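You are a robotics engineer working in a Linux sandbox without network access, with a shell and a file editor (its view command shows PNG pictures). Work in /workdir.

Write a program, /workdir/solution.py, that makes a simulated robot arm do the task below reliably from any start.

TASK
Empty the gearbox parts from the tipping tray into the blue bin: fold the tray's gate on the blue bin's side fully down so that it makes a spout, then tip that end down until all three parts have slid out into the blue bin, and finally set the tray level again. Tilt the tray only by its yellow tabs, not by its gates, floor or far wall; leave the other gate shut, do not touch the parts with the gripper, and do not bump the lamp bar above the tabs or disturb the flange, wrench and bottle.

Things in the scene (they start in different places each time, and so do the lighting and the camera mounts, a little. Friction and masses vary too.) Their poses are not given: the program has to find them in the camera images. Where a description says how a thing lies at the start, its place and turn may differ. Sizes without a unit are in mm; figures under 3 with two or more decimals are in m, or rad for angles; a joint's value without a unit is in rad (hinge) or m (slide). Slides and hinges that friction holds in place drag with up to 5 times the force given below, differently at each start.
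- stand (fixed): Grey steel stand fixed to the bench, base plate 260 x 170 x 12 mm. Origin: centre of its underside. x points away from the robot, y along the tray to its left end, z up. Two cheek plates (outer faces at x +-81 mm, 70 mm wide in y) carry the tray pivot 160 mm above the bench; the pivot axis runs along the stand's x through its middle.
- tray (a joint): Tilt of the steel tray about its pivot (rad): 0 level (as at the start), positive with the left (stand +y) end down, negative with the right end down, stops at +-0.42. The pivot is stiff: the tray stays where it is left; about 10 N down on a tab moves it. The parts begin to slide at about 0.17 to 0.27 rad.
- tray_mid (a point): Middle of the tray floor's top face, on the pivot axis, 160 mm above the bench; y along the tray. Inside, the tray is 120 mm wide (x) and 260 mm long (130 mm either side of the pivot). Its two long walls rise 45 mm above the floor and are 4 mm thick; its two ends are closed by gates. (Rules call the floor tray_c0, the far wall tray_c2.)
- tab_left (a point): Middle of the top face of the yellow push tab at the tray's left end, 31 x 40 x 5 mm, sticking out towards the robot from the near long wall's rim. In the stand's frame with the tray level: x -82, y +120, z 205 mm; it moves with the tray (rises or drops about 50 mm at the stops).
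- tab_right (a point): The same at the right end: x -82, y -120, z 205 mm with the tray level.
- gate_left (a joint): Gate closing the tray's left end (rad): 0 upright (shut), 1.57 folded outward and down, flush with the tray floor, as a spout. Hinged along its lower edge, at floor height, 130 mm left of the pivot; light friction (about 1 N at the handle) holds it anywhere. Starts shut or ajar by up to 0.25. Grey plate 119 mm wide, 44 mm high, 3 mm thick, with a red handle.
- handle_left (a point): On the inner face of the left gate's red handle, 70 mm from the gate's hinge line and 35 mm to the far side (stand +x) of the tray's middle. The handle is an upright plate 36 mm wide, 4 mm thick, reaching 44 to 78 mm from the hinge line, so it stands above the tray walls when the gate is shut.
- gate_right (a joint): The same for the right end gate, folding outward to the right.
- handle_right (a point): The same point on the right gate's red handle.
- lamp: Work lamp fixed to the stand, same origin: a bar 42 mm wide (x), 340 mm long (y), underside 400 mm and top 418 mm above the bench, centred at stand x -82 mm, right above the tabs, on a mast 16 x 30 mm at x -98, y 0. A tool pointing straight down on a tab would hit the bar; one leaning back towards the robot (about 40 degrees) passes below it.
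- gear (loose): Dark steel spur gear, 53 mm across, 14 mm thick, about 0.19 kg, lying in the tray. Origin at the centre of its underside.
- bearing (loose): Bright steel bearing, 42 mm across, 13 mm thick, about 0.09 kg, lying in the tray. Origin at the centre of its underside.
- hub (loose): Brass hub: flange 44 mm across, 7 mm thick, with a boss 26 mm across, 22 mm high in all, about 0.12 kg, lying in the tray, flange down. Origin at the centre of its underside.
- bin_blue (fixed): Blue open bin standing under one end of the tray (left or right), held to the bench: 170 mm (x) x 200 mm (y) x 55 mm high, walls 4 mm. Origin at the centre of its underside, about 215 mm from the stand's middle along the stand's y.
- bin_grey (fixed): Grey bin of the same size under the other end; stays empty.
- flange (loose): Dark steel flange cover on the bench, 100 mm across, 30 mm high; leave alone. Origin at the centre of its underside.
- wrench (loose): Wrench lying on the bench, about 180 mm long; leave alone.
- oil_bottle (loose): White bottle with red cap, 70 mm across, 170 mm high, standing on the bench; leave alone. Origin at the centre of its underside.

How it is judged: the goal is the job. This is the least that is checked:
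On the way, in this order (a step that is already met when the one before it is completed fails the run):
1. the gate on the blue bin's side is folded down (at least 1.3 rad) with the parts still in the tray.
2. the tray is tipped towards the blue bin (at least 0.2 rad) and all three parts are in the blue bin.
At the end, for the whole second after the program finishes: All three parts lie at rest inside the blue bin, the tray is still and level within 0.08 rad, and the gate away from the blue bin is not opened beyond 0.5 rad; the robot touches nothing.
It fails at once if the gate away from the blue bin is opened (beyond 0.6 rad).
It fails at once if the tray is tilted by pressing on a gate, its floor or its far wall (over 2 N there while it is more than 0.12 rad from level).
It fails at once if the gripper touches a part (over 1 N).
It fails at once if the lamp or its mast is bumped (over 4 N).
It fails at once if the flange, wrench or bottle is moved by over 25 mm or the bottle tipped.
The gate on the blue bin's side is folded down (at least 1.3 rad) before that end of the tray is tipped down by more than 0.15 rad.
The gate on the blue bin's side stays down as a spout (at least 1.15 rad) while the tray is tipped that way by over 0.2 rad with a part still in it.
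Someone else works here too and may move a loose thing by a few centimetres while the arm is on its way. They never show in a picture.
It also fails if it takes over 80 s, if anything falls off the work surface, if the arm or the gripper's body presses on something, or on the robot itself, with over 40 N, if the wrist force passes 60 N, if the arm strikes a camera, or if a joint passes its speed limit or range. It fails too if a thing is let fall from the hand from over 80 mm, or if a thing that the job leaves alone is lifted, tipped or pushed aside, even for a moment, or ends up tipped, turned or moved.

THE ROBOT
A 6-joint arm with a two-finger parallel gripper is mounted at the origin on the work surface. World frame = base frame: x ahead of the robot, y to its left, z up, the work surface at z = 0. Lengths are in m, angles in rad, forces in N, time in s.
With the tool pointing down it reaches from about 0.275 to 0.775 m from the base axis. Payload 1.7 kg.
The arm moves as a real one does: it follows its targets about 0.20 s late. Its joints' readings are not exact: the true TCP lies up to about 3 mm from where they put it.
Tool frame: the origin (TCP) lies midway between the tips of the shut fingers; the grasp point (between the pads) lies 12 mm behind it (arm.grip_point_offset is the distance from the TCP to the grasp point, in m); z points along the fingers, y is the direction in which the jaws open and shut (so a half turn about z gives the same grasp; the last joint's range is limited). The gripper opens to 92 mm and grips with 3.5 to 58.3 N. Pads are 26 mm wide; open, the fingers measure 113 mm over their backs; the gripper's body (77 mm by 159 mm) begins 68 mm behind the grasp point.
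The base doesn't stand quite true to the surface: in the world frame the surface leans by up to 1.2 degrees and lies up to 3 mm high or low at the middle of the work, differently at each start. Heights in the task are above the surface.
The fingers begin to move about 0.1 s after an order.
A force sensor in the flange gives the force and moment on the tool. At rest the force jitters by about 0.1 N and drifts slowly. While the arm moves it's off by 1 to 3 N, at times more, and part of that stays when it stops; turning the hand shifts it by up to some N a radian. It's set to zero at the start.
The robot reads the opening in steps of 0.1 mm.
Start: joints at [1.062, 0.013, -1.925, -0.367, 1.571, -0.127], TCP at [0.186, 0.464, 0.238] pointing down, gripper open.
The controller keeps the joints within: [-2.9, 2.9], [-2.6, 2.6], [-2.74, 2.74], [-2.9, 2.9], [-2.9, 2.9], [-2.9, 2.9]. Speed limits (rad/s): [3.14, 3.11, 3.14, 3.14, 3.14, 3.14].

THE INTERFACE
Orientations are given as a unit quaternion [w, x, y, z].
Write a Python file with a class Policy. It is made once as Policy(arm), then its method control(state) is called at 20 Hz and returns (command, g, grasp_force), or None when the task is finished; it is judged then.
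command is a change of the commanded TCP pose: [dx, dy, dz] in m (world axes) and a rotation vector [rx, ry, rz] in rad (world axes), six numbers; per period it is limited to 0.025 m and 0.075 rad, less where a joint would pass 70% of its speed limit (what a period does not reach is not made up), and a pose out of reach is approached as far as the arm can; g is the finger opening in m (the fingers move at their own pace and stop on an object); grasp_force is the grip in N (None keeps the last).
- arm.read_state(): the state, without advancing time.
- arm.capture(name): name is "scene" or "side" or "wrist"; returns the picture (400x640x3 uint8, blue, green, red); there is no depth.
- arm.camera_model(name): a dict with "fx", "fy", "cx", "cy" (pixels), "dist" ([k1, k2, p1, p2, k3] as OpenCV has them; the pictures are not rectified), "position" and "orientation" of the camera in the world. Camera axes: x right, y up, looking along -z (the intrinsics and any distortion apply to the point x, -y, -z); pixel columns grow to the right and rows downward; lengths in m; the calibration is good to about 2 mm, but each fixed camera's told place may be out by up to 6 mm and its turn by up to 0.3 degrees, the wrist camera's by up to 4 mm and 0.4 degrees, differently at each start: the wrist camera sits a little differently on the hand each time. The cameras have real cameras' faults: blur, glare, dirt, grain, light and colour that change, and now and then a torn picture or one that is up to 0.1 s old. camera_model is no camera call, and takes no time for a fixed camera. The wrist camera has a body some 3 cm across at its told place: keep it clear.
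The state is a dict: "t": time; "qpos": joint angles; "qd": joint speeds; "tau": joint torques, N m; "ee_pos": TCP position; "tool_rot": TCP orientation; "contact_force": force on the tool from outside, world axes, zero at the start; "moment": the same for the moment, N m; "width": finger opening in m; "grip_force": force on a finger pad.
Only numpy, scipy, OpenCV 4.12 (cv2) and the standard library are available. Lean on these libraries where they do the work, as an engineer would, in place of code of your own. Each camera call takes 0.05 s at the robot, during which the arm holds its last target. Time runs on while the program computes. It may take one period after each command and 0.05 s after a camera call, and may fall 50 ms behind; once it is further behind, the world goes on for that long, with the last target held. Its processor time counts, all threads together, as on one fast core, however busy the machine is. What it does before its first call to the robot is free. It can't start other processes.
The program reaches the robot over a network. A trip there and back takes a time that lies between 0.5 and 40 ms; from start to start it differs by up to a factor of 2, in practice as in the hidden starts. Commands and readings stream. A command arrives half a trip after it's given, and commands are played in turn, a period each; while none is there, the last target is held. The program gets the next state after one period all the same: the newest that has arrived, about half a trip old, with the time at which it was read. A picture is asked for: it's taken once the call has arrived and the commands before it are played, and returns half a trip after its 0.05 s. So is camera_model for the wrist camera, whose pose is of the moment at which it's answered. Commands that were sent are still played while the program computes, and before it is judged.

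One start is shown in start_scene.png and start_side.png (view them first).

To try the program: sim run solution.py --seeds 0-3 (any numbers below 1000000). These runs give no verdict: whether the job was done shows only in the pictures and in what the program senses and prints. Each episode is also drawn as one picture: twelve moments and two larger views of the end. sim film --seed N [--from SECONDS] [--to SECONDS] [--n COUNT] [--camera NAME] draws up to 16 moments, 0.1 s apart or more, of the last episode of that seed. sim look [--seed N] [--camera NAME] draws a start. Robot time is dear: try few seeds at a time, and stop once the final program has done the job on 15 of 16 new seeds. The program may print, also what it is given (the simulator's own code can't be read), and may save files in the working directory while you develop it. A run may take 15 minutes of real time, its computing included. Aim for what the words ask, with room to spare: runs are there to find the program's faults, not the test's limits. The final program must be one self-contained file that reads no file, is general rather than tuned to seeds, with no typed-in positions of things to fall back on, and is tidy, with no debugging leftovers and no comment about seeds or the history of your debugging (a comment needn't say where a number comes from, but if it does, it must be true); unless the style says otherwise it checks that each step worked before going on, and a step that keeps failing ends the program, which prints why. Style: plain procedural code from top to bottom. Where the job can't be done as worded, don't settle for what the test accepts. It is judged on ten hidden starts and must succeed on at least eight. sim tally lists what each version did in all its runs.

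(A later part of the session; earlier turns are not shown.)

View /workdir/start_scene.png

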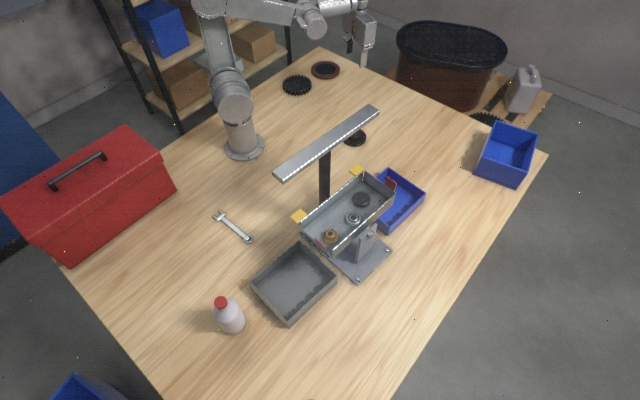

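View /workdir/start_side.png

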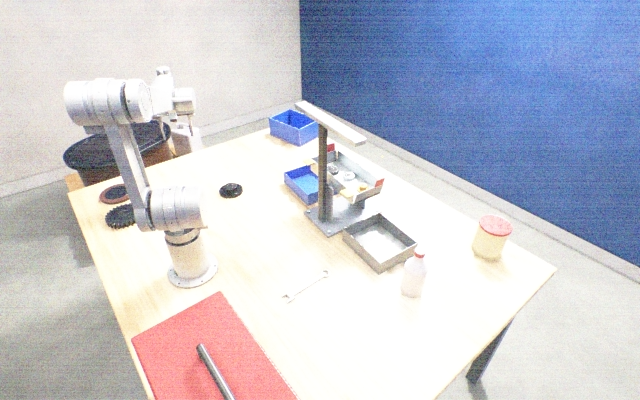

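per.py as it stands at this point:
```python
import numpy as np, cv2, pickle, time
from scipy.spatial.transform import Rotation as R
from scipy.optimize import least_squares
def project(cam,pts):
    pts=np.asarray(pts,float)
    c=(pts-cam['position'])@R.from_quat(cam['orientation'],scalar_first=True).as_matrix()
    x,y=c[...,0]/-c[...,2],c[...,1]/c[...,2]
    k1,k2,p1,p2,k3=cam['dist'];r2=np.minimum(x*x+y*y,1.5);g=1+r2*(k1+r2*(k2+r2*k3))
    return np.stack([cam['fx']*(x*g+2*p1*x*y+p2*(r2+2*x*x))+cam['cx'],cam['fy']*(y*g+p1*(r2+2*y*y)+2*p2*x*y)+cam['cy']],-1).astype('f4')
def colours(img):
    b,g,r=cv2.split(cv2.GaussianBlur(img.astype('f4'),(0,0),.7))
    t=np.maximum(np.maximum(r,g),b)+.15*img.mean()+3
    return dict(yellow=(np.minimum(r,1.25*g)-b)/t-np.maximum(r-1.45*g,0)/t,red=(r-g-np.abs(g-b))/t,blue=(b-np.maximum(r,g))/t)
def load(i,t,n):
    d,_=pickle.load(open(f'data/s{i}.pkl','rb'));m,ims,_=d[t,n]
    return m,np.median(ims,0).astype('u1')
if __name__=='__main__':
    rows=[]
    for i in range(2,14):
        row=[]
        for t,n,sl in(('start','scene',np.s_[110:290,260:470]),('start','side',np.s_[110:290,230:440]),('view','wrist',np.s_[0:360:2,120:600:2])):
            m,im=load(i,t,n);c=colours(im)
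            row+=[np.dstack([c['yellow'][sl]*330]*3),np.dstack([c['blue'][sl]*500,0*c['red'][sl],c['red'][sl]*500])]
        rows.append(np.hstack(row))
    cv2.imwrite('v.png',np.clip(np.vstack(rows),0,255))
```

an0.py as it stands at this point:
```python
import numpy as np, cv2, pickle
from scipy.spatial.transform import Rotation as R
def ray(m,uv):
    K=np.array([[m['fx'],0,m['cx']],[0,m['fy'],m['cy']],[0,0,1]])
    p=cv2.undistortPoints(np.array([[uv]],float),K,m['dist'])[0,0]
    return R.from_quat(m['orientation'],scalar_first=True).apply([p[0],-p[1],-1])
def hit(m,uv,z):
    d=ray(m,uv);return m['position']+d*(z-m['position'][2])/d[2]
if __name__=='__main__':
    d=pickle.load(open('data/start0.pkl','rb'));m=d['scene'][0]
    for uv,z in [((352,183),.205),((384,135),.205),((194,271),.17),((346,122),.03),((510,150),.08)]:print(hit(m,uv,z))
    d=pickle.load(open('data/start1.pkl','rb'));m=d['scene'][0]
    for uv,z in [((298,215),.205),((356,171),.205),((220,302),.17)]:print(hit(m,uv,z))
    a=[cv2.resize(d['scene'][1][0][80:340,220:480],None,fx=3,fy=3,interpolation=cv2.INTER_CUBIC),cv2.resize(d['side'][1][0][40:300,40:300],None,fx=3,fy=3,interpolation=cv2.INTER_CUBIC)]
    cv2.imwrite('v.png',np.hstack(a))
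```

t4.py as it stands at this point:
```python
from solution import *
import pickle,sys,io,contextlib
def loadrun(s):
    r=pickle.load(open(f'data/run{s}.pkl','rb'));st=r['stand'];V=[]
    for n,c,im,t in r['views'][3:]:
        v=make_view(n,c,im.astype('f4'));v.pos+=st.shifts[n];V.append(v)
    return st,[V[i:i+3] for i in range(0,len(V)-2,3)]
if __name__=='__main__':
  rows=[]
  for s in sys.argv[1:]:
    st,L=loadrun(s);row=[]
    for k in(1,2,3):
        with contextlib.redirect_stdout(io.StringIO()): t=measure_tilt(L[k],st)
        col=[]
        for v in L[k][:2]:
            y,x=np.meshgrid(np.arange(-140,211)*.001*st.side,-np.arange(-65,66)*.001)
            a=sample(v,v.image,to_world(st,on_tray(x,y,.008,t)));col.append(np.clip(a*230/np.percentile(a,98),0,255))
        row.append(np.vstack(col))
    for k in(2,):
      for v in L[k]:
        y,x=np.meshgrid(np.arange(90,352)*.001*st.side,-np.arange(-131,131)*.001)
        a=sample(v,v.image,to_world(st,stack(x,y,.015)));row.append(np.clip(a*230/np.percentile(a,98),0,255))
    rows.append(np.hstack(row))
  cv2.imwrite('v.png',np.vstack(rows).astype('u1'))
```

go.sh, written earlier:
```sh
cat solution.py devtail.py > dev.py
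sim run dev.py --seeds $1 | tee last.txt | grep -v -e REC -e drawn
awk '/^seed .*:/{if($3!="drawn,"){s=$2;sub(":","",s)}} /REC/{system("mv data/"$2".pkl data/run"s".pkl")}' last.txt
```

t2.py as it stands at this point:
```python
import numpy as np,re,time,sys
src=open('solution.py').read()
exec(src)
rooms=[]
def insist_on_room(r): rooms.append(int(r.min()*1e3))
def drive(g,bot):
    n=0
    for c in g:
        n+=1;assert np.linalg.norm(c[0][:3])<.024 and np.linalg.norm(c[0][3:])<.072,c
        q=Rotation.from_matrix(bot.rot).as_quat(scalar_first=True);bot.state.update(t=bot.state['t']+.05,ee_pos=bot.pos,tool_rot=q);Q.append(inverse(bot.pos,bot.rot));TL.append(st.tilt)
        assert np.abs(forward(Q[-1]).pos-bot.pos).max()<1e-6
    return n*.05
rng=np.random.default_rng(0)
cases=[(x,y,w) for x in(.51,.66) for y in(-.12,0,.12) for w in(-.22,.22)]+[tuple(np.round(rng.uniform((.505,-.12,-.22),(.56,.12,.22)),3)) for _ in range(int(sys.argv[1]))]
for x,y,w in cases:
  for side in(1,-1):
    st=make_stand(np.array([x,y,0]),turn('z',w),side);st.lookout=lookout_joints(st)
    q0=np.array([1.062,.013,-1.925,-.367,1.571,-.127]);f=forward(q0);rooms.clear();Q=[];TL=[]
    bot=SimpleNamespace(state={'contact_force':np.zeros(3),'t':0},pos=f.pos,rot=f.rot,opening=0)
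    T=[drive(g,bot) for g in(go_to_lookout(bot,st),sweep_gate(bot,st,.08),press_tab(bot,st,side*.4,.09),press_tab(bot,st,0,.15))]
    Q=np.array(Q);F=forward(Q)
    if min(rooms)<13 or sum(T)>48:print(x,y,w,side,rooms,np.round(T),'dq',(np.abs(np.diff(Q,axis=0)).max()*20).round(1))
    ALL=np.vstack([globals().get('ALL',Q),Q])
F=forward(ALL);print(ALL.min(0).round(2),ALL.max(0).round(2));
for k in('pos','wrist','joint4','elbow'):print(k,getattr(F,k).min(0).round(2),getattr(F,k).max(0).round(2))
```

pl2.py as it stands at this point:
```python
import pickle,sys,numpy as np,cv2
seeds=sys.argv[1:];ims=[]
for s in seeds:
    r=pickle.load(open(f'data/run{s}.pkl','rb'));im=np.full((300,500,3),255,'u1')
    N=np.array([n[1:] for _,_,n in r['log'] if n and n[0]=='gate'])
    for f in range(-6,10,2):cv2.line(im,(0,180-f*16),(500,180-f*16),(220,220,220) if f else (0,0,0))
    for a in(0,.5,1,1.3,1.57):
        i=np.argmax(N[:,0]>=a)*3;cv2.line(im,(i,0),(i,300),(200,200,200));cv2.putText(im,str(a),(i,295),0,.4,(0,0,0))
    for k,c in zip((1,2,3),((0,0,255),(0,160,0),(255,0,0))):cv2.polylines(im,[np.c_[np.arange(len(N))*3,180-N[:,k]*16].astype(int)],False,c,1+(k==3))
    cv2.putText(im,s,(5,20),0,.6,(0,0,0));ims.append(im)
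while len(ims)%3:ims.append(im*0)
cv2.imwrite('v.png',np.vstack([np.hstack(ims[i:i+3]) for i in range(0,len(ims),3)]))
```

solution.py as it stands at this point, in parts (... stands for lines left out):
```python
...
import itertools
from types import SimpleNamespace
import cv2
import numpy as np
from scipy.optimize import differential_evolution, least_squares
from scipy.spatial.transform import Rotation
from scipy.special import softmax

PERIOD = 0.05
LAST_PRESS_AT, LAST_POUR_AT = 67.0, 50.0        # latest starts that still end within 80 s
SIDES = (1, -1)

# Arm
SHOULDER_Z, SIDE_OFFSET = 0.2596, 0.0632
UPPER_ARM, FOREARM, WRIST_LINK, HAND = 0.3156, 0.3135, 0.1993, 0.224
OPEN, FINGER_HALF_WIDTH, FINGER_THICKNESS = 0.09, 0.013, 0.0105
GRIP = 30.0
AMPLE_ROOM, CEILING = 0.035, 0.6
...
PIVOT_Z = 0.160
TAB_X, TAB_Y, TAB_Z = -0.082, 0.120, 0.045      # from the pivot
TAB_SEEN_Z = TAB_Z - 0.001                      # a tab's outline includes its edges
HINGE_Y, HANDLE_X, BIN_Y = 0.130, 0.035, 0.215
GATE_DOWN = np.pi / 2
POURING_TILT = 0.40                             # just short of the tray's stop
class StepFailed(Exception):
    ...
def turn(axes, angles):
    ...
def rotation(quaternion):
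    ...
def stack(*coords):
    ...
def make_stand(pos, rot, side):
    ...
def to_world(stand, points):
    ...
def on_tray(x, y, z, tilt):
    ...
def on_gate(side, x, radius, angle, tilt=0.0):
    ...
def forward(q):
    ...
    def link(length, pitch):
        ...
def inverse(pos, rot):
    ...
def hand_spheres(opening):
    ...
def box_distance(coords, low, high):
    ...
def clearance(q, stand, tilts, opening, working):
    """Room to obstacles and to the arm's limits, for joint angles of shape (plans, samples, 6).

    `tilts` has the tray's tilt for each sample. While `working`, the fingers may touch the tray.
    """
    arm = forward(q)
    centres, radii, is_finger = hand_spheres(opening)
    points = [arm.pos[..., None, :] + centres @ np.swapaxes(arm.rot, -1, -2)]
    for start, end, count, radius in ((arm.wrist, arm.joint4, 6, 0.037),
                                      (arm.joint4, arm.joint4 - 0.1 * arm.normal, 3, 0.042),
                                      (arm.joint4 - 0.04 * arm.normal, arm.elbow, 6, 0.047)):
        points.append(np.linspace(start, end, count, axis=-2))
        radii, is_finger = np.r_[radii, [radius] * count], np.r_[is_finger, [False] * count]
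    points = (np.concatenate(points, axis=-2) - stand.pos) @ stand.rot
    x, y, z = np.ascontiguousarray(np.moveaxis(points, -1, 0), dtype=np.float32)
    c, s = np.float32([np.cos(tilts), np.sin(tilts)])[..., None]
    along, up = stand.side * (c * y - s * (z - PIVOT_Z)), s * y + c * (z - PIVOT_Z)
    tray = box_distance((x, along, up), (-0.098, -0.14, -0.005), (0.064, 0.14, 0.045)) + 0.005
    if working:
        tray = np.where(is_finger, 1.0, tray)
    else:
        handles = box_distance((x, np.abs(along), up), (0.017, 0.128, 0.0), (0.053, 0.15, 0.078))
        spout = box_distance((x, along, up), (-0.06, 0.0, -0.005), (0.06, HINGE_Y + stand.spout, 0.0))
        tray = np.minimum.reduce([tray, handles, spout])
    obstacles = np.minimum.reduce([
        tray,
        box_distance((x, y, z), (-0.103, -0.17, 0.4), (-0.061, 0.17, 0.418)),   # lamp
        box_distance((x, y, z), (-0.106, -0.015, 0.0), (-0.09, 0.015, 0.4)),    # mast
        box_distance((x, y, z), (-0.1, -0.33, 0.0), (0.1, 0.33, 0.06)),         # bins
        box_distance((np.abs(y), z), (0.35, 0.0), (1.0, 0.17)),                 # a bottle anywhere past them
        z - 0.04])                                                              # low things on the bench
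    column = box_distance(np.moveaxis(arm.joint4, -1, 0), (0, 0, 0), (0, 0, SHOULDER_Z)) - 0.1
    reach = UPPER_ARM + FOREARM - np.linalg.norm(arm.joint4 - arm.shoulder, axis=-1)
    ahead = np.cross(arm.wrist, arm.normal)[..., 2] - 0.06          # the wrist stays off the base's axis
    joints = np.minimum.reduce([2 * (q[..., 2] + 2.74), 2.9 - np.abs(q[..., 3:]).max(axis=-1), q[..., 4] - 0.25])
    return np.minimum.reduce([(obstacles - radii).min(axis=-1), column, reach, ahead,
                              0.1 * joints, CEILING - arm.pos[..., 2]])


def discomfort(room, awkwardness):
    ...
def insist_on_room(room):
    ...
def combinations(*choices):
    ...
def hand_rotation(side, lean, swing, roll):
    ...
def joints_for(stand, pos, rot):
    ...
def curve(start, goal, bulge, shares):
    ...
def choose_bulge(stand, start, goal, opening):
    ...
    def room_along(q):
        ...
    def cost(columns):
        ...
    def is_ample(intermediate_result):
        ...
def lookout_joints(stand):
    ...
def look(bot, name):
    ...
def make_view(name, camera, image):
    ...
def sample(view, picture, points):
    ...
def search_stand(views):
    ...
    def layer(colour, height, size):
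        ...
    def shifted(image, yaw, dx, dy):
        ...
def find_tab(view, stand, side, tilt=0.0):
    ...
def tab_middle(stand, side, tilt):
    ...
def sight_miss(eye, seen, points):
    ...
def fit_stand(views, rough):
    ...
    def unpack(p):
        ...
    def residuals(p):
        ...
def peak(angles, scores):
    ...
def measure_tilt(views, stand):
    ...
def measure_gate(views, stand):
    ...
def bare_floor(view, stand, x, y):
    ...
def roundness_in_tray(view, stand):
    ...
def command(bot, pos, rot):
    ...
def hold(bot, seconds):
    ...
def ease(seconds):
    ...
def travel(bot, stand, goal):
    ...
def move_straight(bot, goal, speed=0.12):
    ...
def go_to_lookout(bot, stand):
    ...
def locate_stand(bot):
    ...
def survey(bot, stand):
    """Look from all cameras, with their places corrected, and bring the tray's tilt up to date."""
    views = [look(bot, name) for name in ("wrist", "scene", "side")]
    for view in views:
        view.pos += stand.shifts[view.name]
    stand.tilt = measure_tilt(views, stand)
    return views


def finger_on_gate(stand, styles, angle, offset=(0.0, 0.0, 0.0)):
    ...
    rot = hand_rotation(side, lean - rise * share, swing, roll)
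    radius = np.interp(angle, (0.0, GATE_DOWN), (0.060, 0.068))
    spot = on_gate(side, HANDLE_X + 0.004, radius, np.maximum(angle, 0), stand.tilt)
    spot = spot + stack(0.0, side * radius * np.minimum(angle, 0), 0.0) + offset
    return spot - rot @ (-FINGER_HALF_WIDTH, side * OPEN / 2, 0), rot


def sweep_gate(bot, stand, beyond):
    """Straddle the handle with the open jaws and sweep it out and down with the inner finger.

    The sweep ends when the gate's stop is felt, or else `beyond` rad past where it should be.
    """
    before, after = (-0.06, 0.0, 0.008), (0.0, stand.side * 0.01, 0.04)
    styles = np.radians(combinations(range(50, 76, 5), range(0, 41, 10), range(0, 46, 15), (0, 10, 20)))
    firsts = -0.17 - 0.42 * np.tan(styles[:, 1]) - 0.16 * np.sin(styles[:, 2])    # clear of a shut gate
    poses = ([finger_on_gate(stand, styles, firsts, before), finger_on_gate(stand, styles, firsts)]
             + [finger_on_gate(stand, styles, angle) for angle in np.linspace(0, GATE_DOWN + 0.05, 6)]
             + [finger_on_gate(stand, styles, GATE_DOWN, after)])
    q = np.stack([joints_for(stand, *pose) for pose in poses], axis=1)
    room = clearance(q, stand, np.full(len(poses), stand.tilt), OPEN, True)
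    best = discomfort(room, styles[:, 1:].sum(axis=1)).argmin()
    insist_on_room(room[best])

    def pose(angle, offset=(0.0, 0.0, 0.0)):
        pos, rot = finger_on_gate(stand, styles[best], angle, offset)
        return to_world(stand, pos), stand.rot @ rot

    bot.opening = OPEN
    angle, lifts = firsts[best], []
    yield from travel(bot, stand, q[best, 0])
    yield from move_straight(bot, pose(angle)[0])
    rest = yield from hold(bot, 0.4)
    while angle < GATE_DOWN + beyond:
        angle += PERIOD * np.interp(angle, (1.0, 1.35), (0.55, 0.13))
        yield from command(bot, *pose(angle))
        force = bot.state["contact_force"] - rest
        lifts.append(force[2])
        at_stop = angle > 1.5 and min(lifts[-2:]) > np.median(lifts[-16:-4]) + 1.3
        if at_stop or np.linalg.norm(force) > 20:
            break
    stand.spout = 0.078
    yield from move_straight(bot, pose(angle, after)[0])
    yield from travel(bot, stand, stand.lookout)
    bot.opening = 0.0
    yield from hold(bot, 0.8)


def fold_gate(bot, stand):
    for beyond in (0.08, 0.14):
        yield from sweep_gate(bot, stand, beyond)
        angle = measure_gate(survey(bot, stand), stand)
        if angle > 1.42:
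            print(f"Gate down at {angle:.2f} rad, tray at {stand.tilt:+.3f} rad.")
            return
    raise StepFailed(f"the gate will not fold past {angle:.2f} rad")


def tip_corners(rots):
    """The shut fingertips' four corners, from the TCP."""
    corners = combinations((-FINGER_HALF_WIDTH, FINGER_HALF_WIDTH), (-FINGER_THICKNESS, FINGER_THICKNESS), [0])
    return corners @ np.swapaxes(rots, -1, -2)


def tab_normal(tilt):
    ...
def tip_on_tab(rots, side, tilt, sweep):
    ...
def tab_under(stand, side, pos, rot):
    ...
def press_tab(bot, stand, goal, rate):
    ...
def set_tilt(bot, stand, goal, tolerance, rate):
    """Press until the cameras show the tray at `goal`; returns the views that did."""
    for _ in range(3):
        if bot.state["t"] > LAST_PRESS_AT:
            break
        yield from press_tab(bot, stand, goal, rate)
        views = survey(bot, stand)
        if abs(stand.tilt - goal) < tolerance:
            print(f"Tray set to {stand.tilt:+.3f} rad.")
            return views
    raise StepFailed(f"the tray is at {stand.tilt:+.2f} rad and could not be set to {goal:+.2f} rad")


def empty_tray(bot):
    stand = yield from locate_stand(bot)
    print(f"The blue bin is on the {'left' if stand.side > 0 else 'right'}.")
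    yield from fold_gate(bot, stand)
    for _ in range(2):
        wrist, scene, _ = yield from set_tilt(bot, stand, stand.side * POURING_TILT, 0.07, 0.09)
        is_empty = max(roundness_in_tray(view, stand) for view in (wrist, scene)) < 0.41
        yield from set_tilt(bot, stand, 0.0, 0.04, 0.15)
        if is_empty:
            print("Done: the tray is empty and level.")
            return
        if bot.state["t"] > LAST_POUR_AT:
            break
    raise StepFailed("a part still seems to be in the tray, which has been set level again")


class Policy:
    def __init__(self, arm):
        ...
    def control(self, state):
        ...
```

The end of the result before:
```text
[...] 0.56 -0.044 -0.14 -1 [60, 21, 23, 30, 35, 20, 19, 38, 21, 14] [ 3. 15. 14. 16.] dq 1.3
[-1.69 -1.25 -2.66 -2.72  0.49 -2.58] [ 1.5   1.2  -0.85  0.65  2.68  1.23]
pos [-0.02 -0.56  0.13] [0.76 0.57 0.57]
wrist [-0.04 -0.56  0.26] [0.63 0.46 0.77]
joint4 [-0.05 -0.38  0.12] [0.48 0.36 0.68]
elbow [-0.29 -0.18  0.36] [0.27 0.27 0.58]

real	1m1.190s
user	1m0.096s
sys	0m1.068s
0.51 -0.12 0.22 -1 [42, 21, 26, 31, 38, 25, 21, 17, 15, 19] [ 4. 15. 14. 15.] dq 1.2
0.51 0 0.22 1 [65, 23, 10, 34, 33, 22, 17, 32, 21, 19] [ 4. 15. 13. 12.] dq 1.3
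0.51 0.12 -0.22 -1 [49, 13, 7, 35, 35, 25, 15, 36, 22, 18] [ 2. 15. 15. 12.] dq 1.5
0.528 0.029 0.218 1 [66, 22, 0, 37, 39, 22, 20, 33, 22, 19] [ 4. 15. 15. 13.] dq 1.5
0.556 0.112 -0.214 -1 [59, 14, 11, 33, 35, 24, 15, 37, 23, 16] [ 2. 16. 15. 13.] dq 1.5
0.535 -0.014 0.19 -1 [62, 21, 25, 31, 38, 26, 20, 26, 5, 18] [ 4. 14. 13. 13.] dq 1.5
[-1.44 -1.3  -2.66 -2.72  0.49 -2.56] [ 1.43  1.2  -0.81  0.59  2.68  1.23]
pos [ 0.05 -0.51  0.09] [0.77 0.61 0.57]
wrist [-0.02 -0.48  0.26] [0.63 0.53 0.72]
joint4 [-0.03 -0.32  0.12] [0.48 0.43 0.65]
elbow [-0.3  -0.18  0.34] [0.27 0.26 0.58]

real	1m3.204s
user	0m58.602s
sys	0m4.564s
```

```bash
cd /workdir; cat >> t2.py <<'E'
def segd(p,a,b):
    d=b-a;t=np.clip(np.vecdot(p-a[:,None],d[:,None])/np.vecdot(d,d)[:,None],0,1);return np.linalg.norm(p-a[:,None]-t[...,None]*d[:,None],axis=-1)
A=ALL[::3];F=forward(A);c,r,_=hand_spheres(0.09);P=F.pos[:,None]+c@np.swapaxes(F.rot,1,2)
for n,a,b in(('fore',F.joint4-.04*F.normal,F.elbow-.02*F.normal),('upper',F.shoulder,F.elbow),('col',0*F.pos,0*F.pos+[0,0,.26])):
    d=segd(P,a,b)-r;i=np.unravel_index(d.argmin(),d.shape);print(n,d.min().round(3),A[i[0]].round(2),c[i[1]])
k=(P[...,1]<-.25)&(P[...,0]<.22);print('low right',(P[...,2]-r)[k].min())
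k=(P[...,1]>.25)&(P[...,0]<.22);print('low left',(P[...,2]-r)[k].min())
E
OMP_NUM_THREADS=1 python3 t2.py 25 | tail -5
python3 - <<'E'
import per,numpy as np
from an0 import hit
m,_=per.load(1,'start','scene')
for z in(0,.1,.15,.2):print(z,[hit(m,uv,z)[:2].round(2) for uv in((125,125),(162,158),(40,240),(178,190),(72,265))])
E
```

```text
fore 0.03 [-0.4   0.77 -2.57 -2.7   1.88  0.56] [ 0.    0.   -0.25]
upper 0.083 [-0.4   0.77 -2.57 -2.7   1.88  0.56] [ 0.    0.   -0.25]
col 0.202 [-0.84 -0.77 -2.37  0.17  1.67 -0.97] [-0.0385 -0.08   -0.08  ]
low right 0.20657171007984196
low left 0.17020097117418223
0 [array([-0.52, -0.24]), array([-0.22, -0.25]), array([-0.21, -0.74]), array([-0.03, -0.31]), array([-0.03, -0.72])]
0.1 [array([-0.38, -0.28]), array([-0.11, -0.29]), array([-0.09, -0.73]), array([ 0.06, -0.34]), array([ 0.06, -0.71])]
0.15 [array([-0.31, -0.3 ]), array([-0.05, -0.31]), array([-0.04, -0.72]), array([ 0.11, -0.36]), array([ 0.11, -0.7 ])]
0.2 [array([-0.24, -0.32]), array([ 0.  , -0.32]), array([ 0.02, -0.72]), array([ 0.16, -0.37]), array([ 0.16, -0.7 ])]
```

```bash
cd /workdir; python3 - <<'E'
s=open('solution.py').read()
s=s.replace('''    joints = np.minimum.reduce([2 * (q[..., 2] + 2.74), 2.9 - np.abs(q[..., 3:]).max(axis=-1), q[..., 4] - 0.25])
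''','''    joints = np.minimum.reduce([2 * (q[..., 2] + 2.74),             # elbow limit
                                2 * (q[..., 3] + 2.72),             # hand folded back on the forearm
                                q[..., 4] - 0.25,                   # wrist singularity
                                2.9 - np.abs(q[..., 3:]).max(axis=-1)])
''')
open('solution.py','w').write(s)
E
sed -i 's/P\[...,0\]<.22);print(.low right/P[...,0]<.08);print(\x27low right/; s/\[k\].min())/[k].min(initial=1))/; s/ or sum(T)>48/ or sum(T)>53/' t2.py; OMP_NUM_THREADS=1 python3 t2.py 25 | tail -15; bash go.sh 5-12
```

```text
0.51 0.12 -0.22 -1 [49, 13, 10, 31, 35, 21, 16, 36, 21, 17] [ 2. 16. 15. 12.] dq 1.5
[-1.47 -1.25 -2.66 -2.62  0.49 -2.54] [ 1.5   1.2  -0.85  0.59  2.66  1.31]
pos [ 0.08 -0.56  0.13] [0.76 0.53 0.57]
wrist [-0.04 -0.56  0.26] [0.63 0.46 0.74]
joint4 [-0.05 -0.38  0.12] [0.48 0.36 0.67]
elbow [-0.29 -0.17  0.36] [0.27 0.27 0.58]
fore 0.05 [-0.04  0.67 -2.54 -2.6   1.5  -0.21] [ 0.    0.   -0.25]
upper 0.099 [-0.45  0.56 -2.65 -2.58  1.75  0.52] [ 0.    0.   -0.25]
col 0.203 [-0.87 -0.74 -2.35  0.18  1.68 -1.02] [-0.0385 -0.08   -0.08  ]
low right 0.3495556569811827
low left 0.1665942253015872
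seed 5: ran (46.28 s, 0.22 s of it while the program computed)
  peaks (forces smoothed over 0.04 s; joint_speed as a share of its limit): {'wrist_N': 10.56, 'joint_speed': 0.45}
  printed:
    The blue bin is on the left.
    Gate down at 1.49 rad, tray at +0.004 rad.
    Tray set to +0.376 rad.
    Tray set to +0.004 rad.
    Done: the tray is empty and level.
    [0.598 0.036 0.001] -0.1 {'rooms': [58, 22, 28, 40, 38, 23, 30, 42, 22, 25], 'round': [0.28, 0.23], 'gs': array([60., 10., 15., 20.]), 'ge': 1.558, 'e1': -0.027, 'e-1': 0.011}
seed 6: ran (44.55 s, 0.23 s of it while the program computed)
  peaks (forces smoothed over 0.04 s; joint_speed as a share of its limit): {'wrist_N': 10.26, 'joint_speed': 0.46}
  printed:
    The blue bin is on the left.
    Gate down at 1.61 rad, tray at +0.004 rad.
    Tray set to +0.400 rad.
    Tray set to -0.004 rad.
    Done: the tray is empty and level.
    [ 0.645 -0.034  0.002] -0.04 {'rooms': [62, 22, 28, 38, 35, 23, 27, 37, 22, 22], 'round': [0.18, 0.22], 'gs': array([60., 10., 15., 20.]), 'ge': 1.629, 'e1': -0.007, 'e-1': -0.005}
seed 7: ran (43.79 s, 0.32 s of it while the program computed)
  peaks (forces smoothed over 0.04 s; joint_speed as a share of its limit): {'wrist_N': 10.89, 'joint_speed': 0.46}
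  printed:
    The blue bin is on the right.
    Gate down at 1.57 rad, tray at +0.000 rad.
    Tray set to -0.388 rad.
    Tray set to +0.004 rad.
    Done: the tray is empty and level.
    [0.612 0.09  0.002] -0.11 {'rooms': [59, 21, 24, 34, 37, 23, 27, 37, 22, 29], 'round': [0.32, 0.27], 'gs': array([55., 10., 45., 20.]), 'ge': 1.599, 'e-1': 0.017, 'e1': -0.041}
seed 8: ran (43.77 s, 0.23 s of it while the program computed)
  peaks (forces smoothed over 0.04 s; joint_speed as a share of its limit): {'wrist_N': 10.62, 'joint_speed': 0.46}
  printed:
    The blue bin is on the left.
    Gate down at 1.63 rad, tray at +0.008 rad.
    Tray set to +0.408 rad.
    Tray set to +0.000 rad.
    Done: the tray is empty and level.
    [ 0.627  0.012 -0.002] 0.13 {'rooms': [54, 22, 27, 37, 35, 22, 27, 37, 21, 23], 'round': [0.21, 0.26], 'gs': array([60., 10., 15., 20.]), 'ge': 1.603, 'e1': -0.015, 'e-1': 0.004}
seed 9: ran (49.95 s, 0.23 s of it while the program computed)
  peaks (forces smoothed over 0.04 s; joint_speed as a share of its limit): {'wrist_N': 11.2, 'joint_speed': 0.46}
  printed:
    The blue bin is on the left.
    Gate down at 1.62 rad, tray at +0.004 rad.
    Tray set to +0.400 rad.
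    Tray set to +0.016 rad.
    Done: the tray is empty and level.
    [ 0.554 -0.1    0.001] 0.13 {'rooms': [47, 22, 23, 37, 35, 20, 26, 35, 22, 25], 'round': [0.18, 0.25], 'gs': array([60., 10., 15., 20.]), 'ge': 1.655, 'e1': 0.012, 'e-1': 0.007}
seed 10: ran (46.28 s, 0.18 s of it while the program computed)
  peaks (forces smoothed over 0.04 s; joint_speed as a share of its limit): {'wrist_N': 12.15, 'joint_speed': 0.45}
  printed:
    The blue bin is on the right.
    Gate down at 1.65 rad, tray at -0.004 rad.
    Tray set to -0.408 rad.
    Tray set to -0.004 rad.
    Done: the tray is empty and level.
    [ 0.622 -0.06  -0.001] -0.13 {'rooms': [60, 21, 24, 35, 38, 22, 27, 35, 22, 26], 'round': [0.15, 0.24], 'gs': array([55., 10., 45., 20.]), 'ge': 1.625, 'e-1': 0.021, 'e1': -0.024}
seed 11: ran (48.73 s, 0.17 s of it while the program computed)
  peaks (forces smoothed over 0.04 s; joint_speed as a share of its limit): {'wrist_N': 10.96, 'joint_speed': 0.46}
  printed:
    The blue bin is on the left.
    Gate down at 1.62 rad, tray at +0.004 rad.
    Tray set to +0.404 rad.
    Tray set to +0.004 rad.
    Done: the tray is empty and level.
    [ 0.542  0.044 -0.002] -0.2 {'rooms': [62, 22, 28, 36, 44, 24, 23, 22, 19, 25], 'round': [0.24, 0.2], 'gs': array([60., 10., 15., 20.]), 'ge': 1.629, 'e1': 0.011, 'e-1': -0.0}
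seed 12: ran (46.19 s, 0.33 s of it while the program computed)
  peaks (forces smoothed over 0.04 s; joint_speed as a share of its limit): {'wrist_N': 10.65, 'joint_speed': 0.4}
  printed:
    The blue bin is on the right.
    Gate down at 1.55 rad, tray at +0.000 rad.
    Tray set to -0.380 rad.
    Tray set to -0.012 rad.
    Done: the tray is empty and level.
    [ 0.583  0.108 -0.001] -0.13 {'rooms': [58, 18, 23, 34, 34, 24, 27, 37, 22, 26], 'round': [0.26, 0.12], 'gs': array([55., 10., 45., 20.]), 'ge': 1.58, 'e-1': 0.012, 'e1': -0.02}
8 run
```

```bash
cd /workdir; cat > t7.py <<'E'
from t4 import *
rows=[]
for s in sys.argv[1:]:
    r=pickle.load(open(f'data/run{s}.pkl','rb'));st=r['stand'];V=[]
    for n,c,im,t in r['views'][-6:]:
        v=make_view(n,c,im.astype('f4'));v.pos+=st.shifts[n];V.append(v)
    y,x=np.meshgrid(np.arange(100,340)*.001*st.side,-np.arange(-115,115)*.001);P=to_world(st,stack(x,y,.015))
    nm=lambda a:np.clip(255*(a/np.percentile(a,99))**.7,0,255)
    row=[nm(sample(v,v.image,P)) for v in(V[0],V[3],V[4])]
    E=np.array([cv2.GaussianBlur(sample(V[3],w.astype('f4'),P),(0,0),1.5) for w,_ in r['end']]);E/=E.mean((1,2),keepdims=True)
    row.append(np.clip(np.ptp(np.sort(E,0)[1:-1],axis=0)*400,0,255));im=np.hstack(row).astype('u1');cv2.putText(im,s,(3,20),0,.7,(0,255,0),2);rows.append(im)
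if len(rows)%2:rows.append(im*0)
cv2.imwrite('v1.png',np.hstack([np.vstack(rows[::2]),np.vstack(rows[1::2])]))
E
python3 t7.py 5 6 7 8 9 10 11 12; python3 pl2.py 5 6 7 8 9 10 11 12
```

View /workdir/v1.png

View /workdir/v.png

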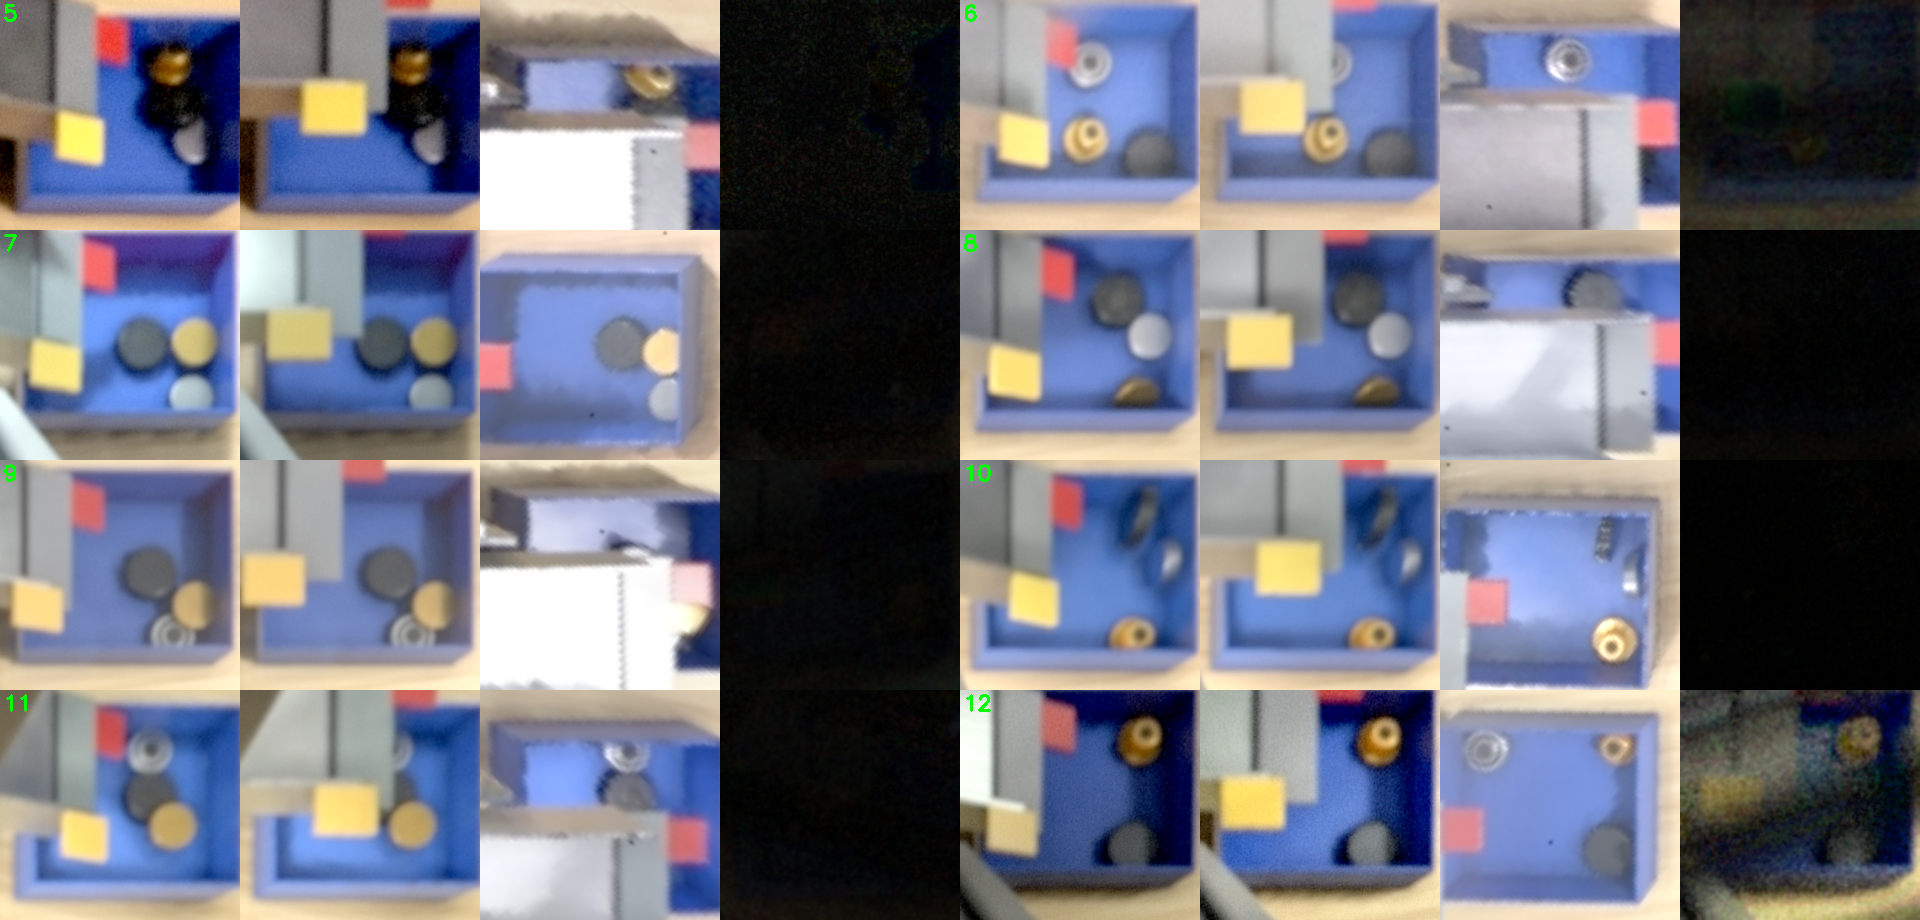

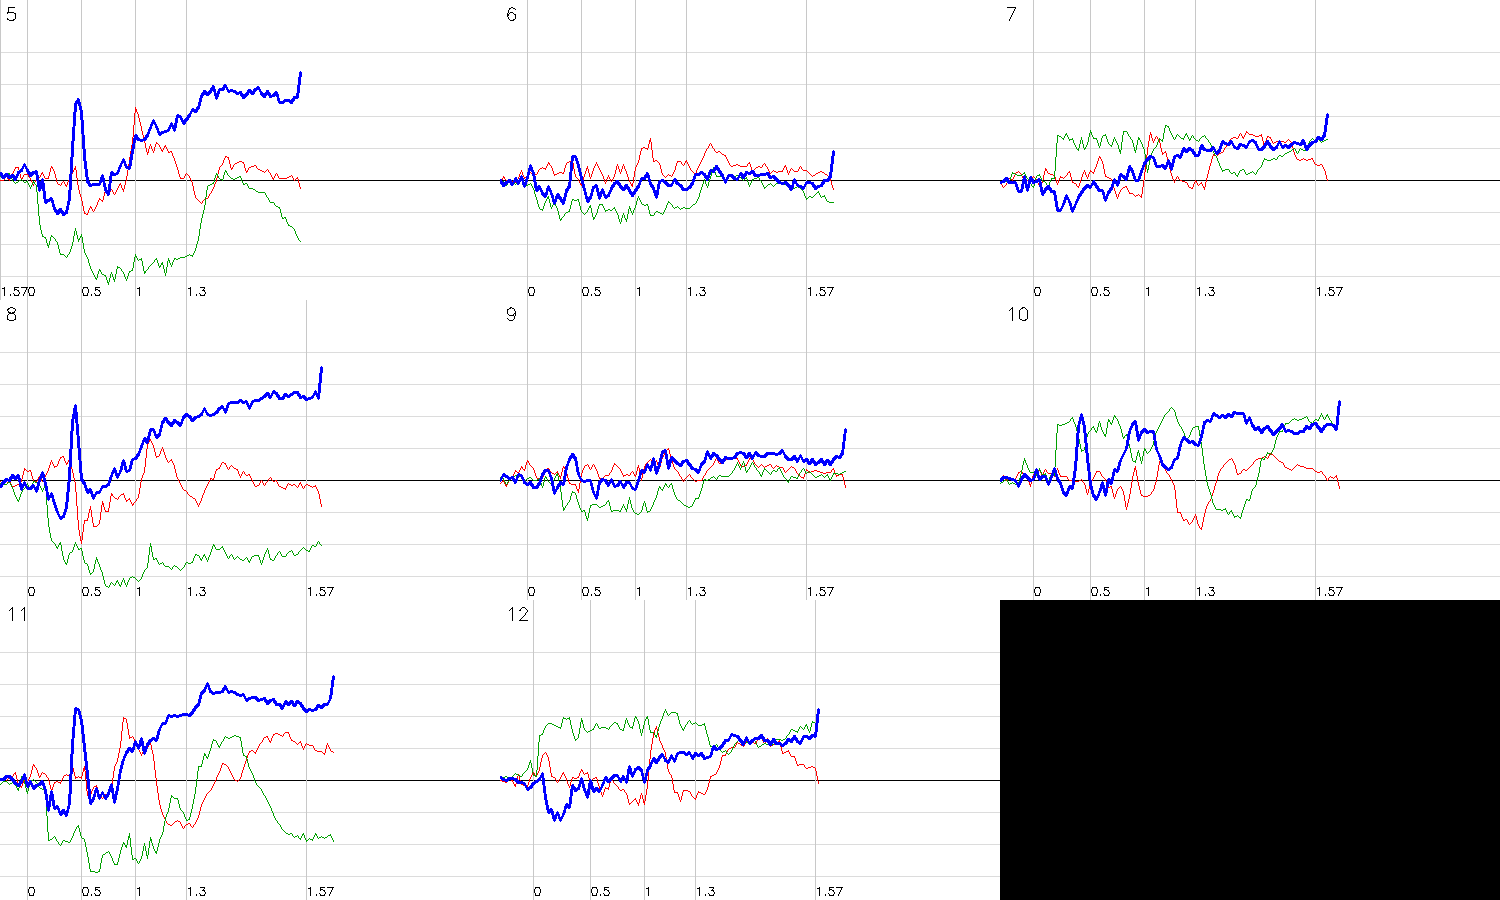

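```bash
cd /workdir; python3 - <<'E'
s=open('solution.py').read()
s=s.replace("LAST_PRESS_AT, LAST_POUR_AT = 67.0, 50.0        # latest starts that still end within 80 s\n","TIME_LIMIT = 80.0\n")
s=s.replace("def sweep_gate(bot, stand, beyond):","def sweep_gate(bot, stand, start, beyond):")
s=s.replace('''    The sweep ends when the gate's stop is felt, or else `beyond` rad past where it should be.
''','''    The gate is open by at least `start`. The sweep ends when the gate's stop is felt, or else
    `beyond` rad past where the stop should be. Returns whether it was felt.
''')
s=s.replace("firsts = -0.17 - 0.42 * np.tan(styles[:, 1]) - 0.16 * np.sin(styles[:, 2])    # clear of a shut gate","firsts = start - 0.17 - 0.42 * np.tan(styles[:, 1]) - 0.16 * np.sin(styles[:, 2])    # clear of the handle")
s=s.replace("np.linspace(0, GATE_DOWN + 0.05, 6)","np.linspace(start, GATE_DOWN + 0.05, 6)")
a=s.index("    yield from hold(bot, 0.8)\n");b=s.index("def tip_corners")
s=s[:a]+'''    yield from hold(bot, 0.8)
    return at_stop


def fold_gate(bot, stand):
    angle = 0.0
    for beyond in (0.10, 0.16):
        felt_stop = yield from sweep_gate(bot, stand, max(angle - 0.1, 0.0), beyond)
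        angle = measure_gate(survey(bot, stand), stand)
        if angle > (1.38 if felt_stop else 1.46):
            print(f"Gate down at {angle:.2f} rad, tray at {stand.tilt:+.3f} rad.")
            return
    raise StepFailed(f"the gate will not fold past {angle:.2f} rad")


'''+s[b:]
s=s.replace('''        if bot.state["t"] > LAST_PRESS_AT:
            break
        yield from press_tab(bot, stand, goal, rate)
''','''        yield from press_tab(bot, stand, goal, rate)
''').replace('''            return views
    raise''','''            return views
        if bot.state["t"] > TIME_LIMIT - 14.0:
            break
    raise''')
s=s.replace('''    for _ in range(2):
        wrist, scene, _ =''','''    for _ in range(2):
        began = bot.state["t"]
        wrist, scene, _ =''').replace('''        if bot.state["t"] > LAST_POUR_AT:
''','''        if TIME_LIMIT - bot.state["t"] < bot.state["t"] - began + 4.0:      # no time to pour again
''')
open('solution.py','w').write(s)
E
sed -i 's/sweep_gate(bot,st,.08)/sweep_gate(bot,st,0.,.08)/' t2.py
cat > t8.py <<'E'
from solution import *
import pickle
r=pickle.load(open('data/run7.pkl','rb'));cam=r['views'][2][1]
for x in(.505,.66):
 for y,w in((.12,-.23),(-.12,.23)):
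  st=make_stand(np.array([x,y,0]),turn('z',w),1);f=forward(lookout_joints(st));p=f.pos+f.rot@[.0745,-.0207,-.162];Rc=f.rot@np.array([[0,.965,.264],[1,0,0],[0,.264,-.965]])
  L=(np.array([tab_middle(st,s,t) for s in SIDES for t in(0,s*.4)])-p)@Rc
  print(x,y,w,np.c_[325+407*L[:,0]/-L[:,2],197+407*L[:,1]/L[:,2]].round().tolist())
E
python3 t8.py
cp devtail.py devtail0.py
cat >> devtail.py <<'E'
_sw = sweep_gate
def sweep_gate(bot, stand, start, beyond):
    print('sweep from', round(start, 2))
    r = yield from _sw(bot, stand, start, -0.55 if start == 0 else beyond)
    return r
sweep_gate.__name__ = 'w'
E
sed -i 's/^def sweep_gate(bot, stand, start, beyond):$/def wrapped(bot, stand, start, beyond):/; s/^sweep_gate.__name__.*/sweep_gate = wrapped/' devtail.py
bash go.sh 7; cp devtail0.py devtail.py; cat >> devtail.py <<'E'
_r2 = roundness_in_tray
def roundness_in_tray(*a):
    r = _r2(*a); return 0.9 if len(REC['round']) < 3 else r
E
bash go.sh 8; cp devtail0.py devtail.py
```

```text
0.505 0.12 -0.23 [[209.0, 119.0], [215.0, 138.0], [418.0, 216.0], [415.0, 232.0]]
0.505 -0.12 0.23 [[274.0, 216.0], [273.0, 232.0], [480.0, 119.0], [470.0, 138.0]]
0.66 0.12 -0.23 [[212.0, 156.0], [217.0, 176.0], [425.0, 239.0], [422.0, 257.0]]
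0.66 -0.12 0.23 [[267.0, 239.0], [266.0, 257.0], [476.0, 156.0], [467.0, 176.0]]
seed 7: ran (52.77 s, 0.25 s of it while the program computed)
  peaks (forces smoothed over 0.04 s; joint_speed as a share of its limit): {'wrist_N': 10.88, 'joint_speed': 0.46}
  printed:
    The blue bin is on the right.
    sweep from 0.0
    sweep from 0.94
    Gate down at 1.57 rad, tray at +0.000 rad.
    Tray set to -0.388 rad.
    Tray set to +0.004 rad.
    Done: the tray is empty and level.
    [0.612 0.09  0.002] -0.11 {'rooms': [59, 21, 24, 19, 27, 27, 39, 37, 23, 27, 37, 22, 29], 'round': [0.32, 0.28], 'gs': array([55., 40.,  0., 20.]), 'ge': 1.595, 'e-1': 0.016, 'e1': -0.043}
1 run
seed 8: ran (66.78 s, 0.25 s of it while the program computed)
  peaks (forces smoothed over 0.04 s; joint_speed as a share of its limit): {'wrist_N': 10.62, 'joint_speed': 0.46}
  printed:
    The blue bin is on the left.
    Gate down at 1.63 rad, tray at +0.008 rad.
    Tray set to +0.408 rad.
    Tray set to -0.004 rad.
    Tray set to +0.408 rad.
    Tray set to +0.000 rad.
    Done: the tray is empty and level.
    [ 0.627  0.012 -0.002] 0.13 {'rooms': [54, 22, 27, 37, 35, 22, 27, 37, 21, 23, 34, 22, 27, 37, 21, 23], 'round': [0.2, 0.26, 0.22, 0.26], 'gs': array([60., 10., 15., 20.]), 'ge': 1.603, 'e1': -0.015, 'e-1': 0.004}
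1 run
```

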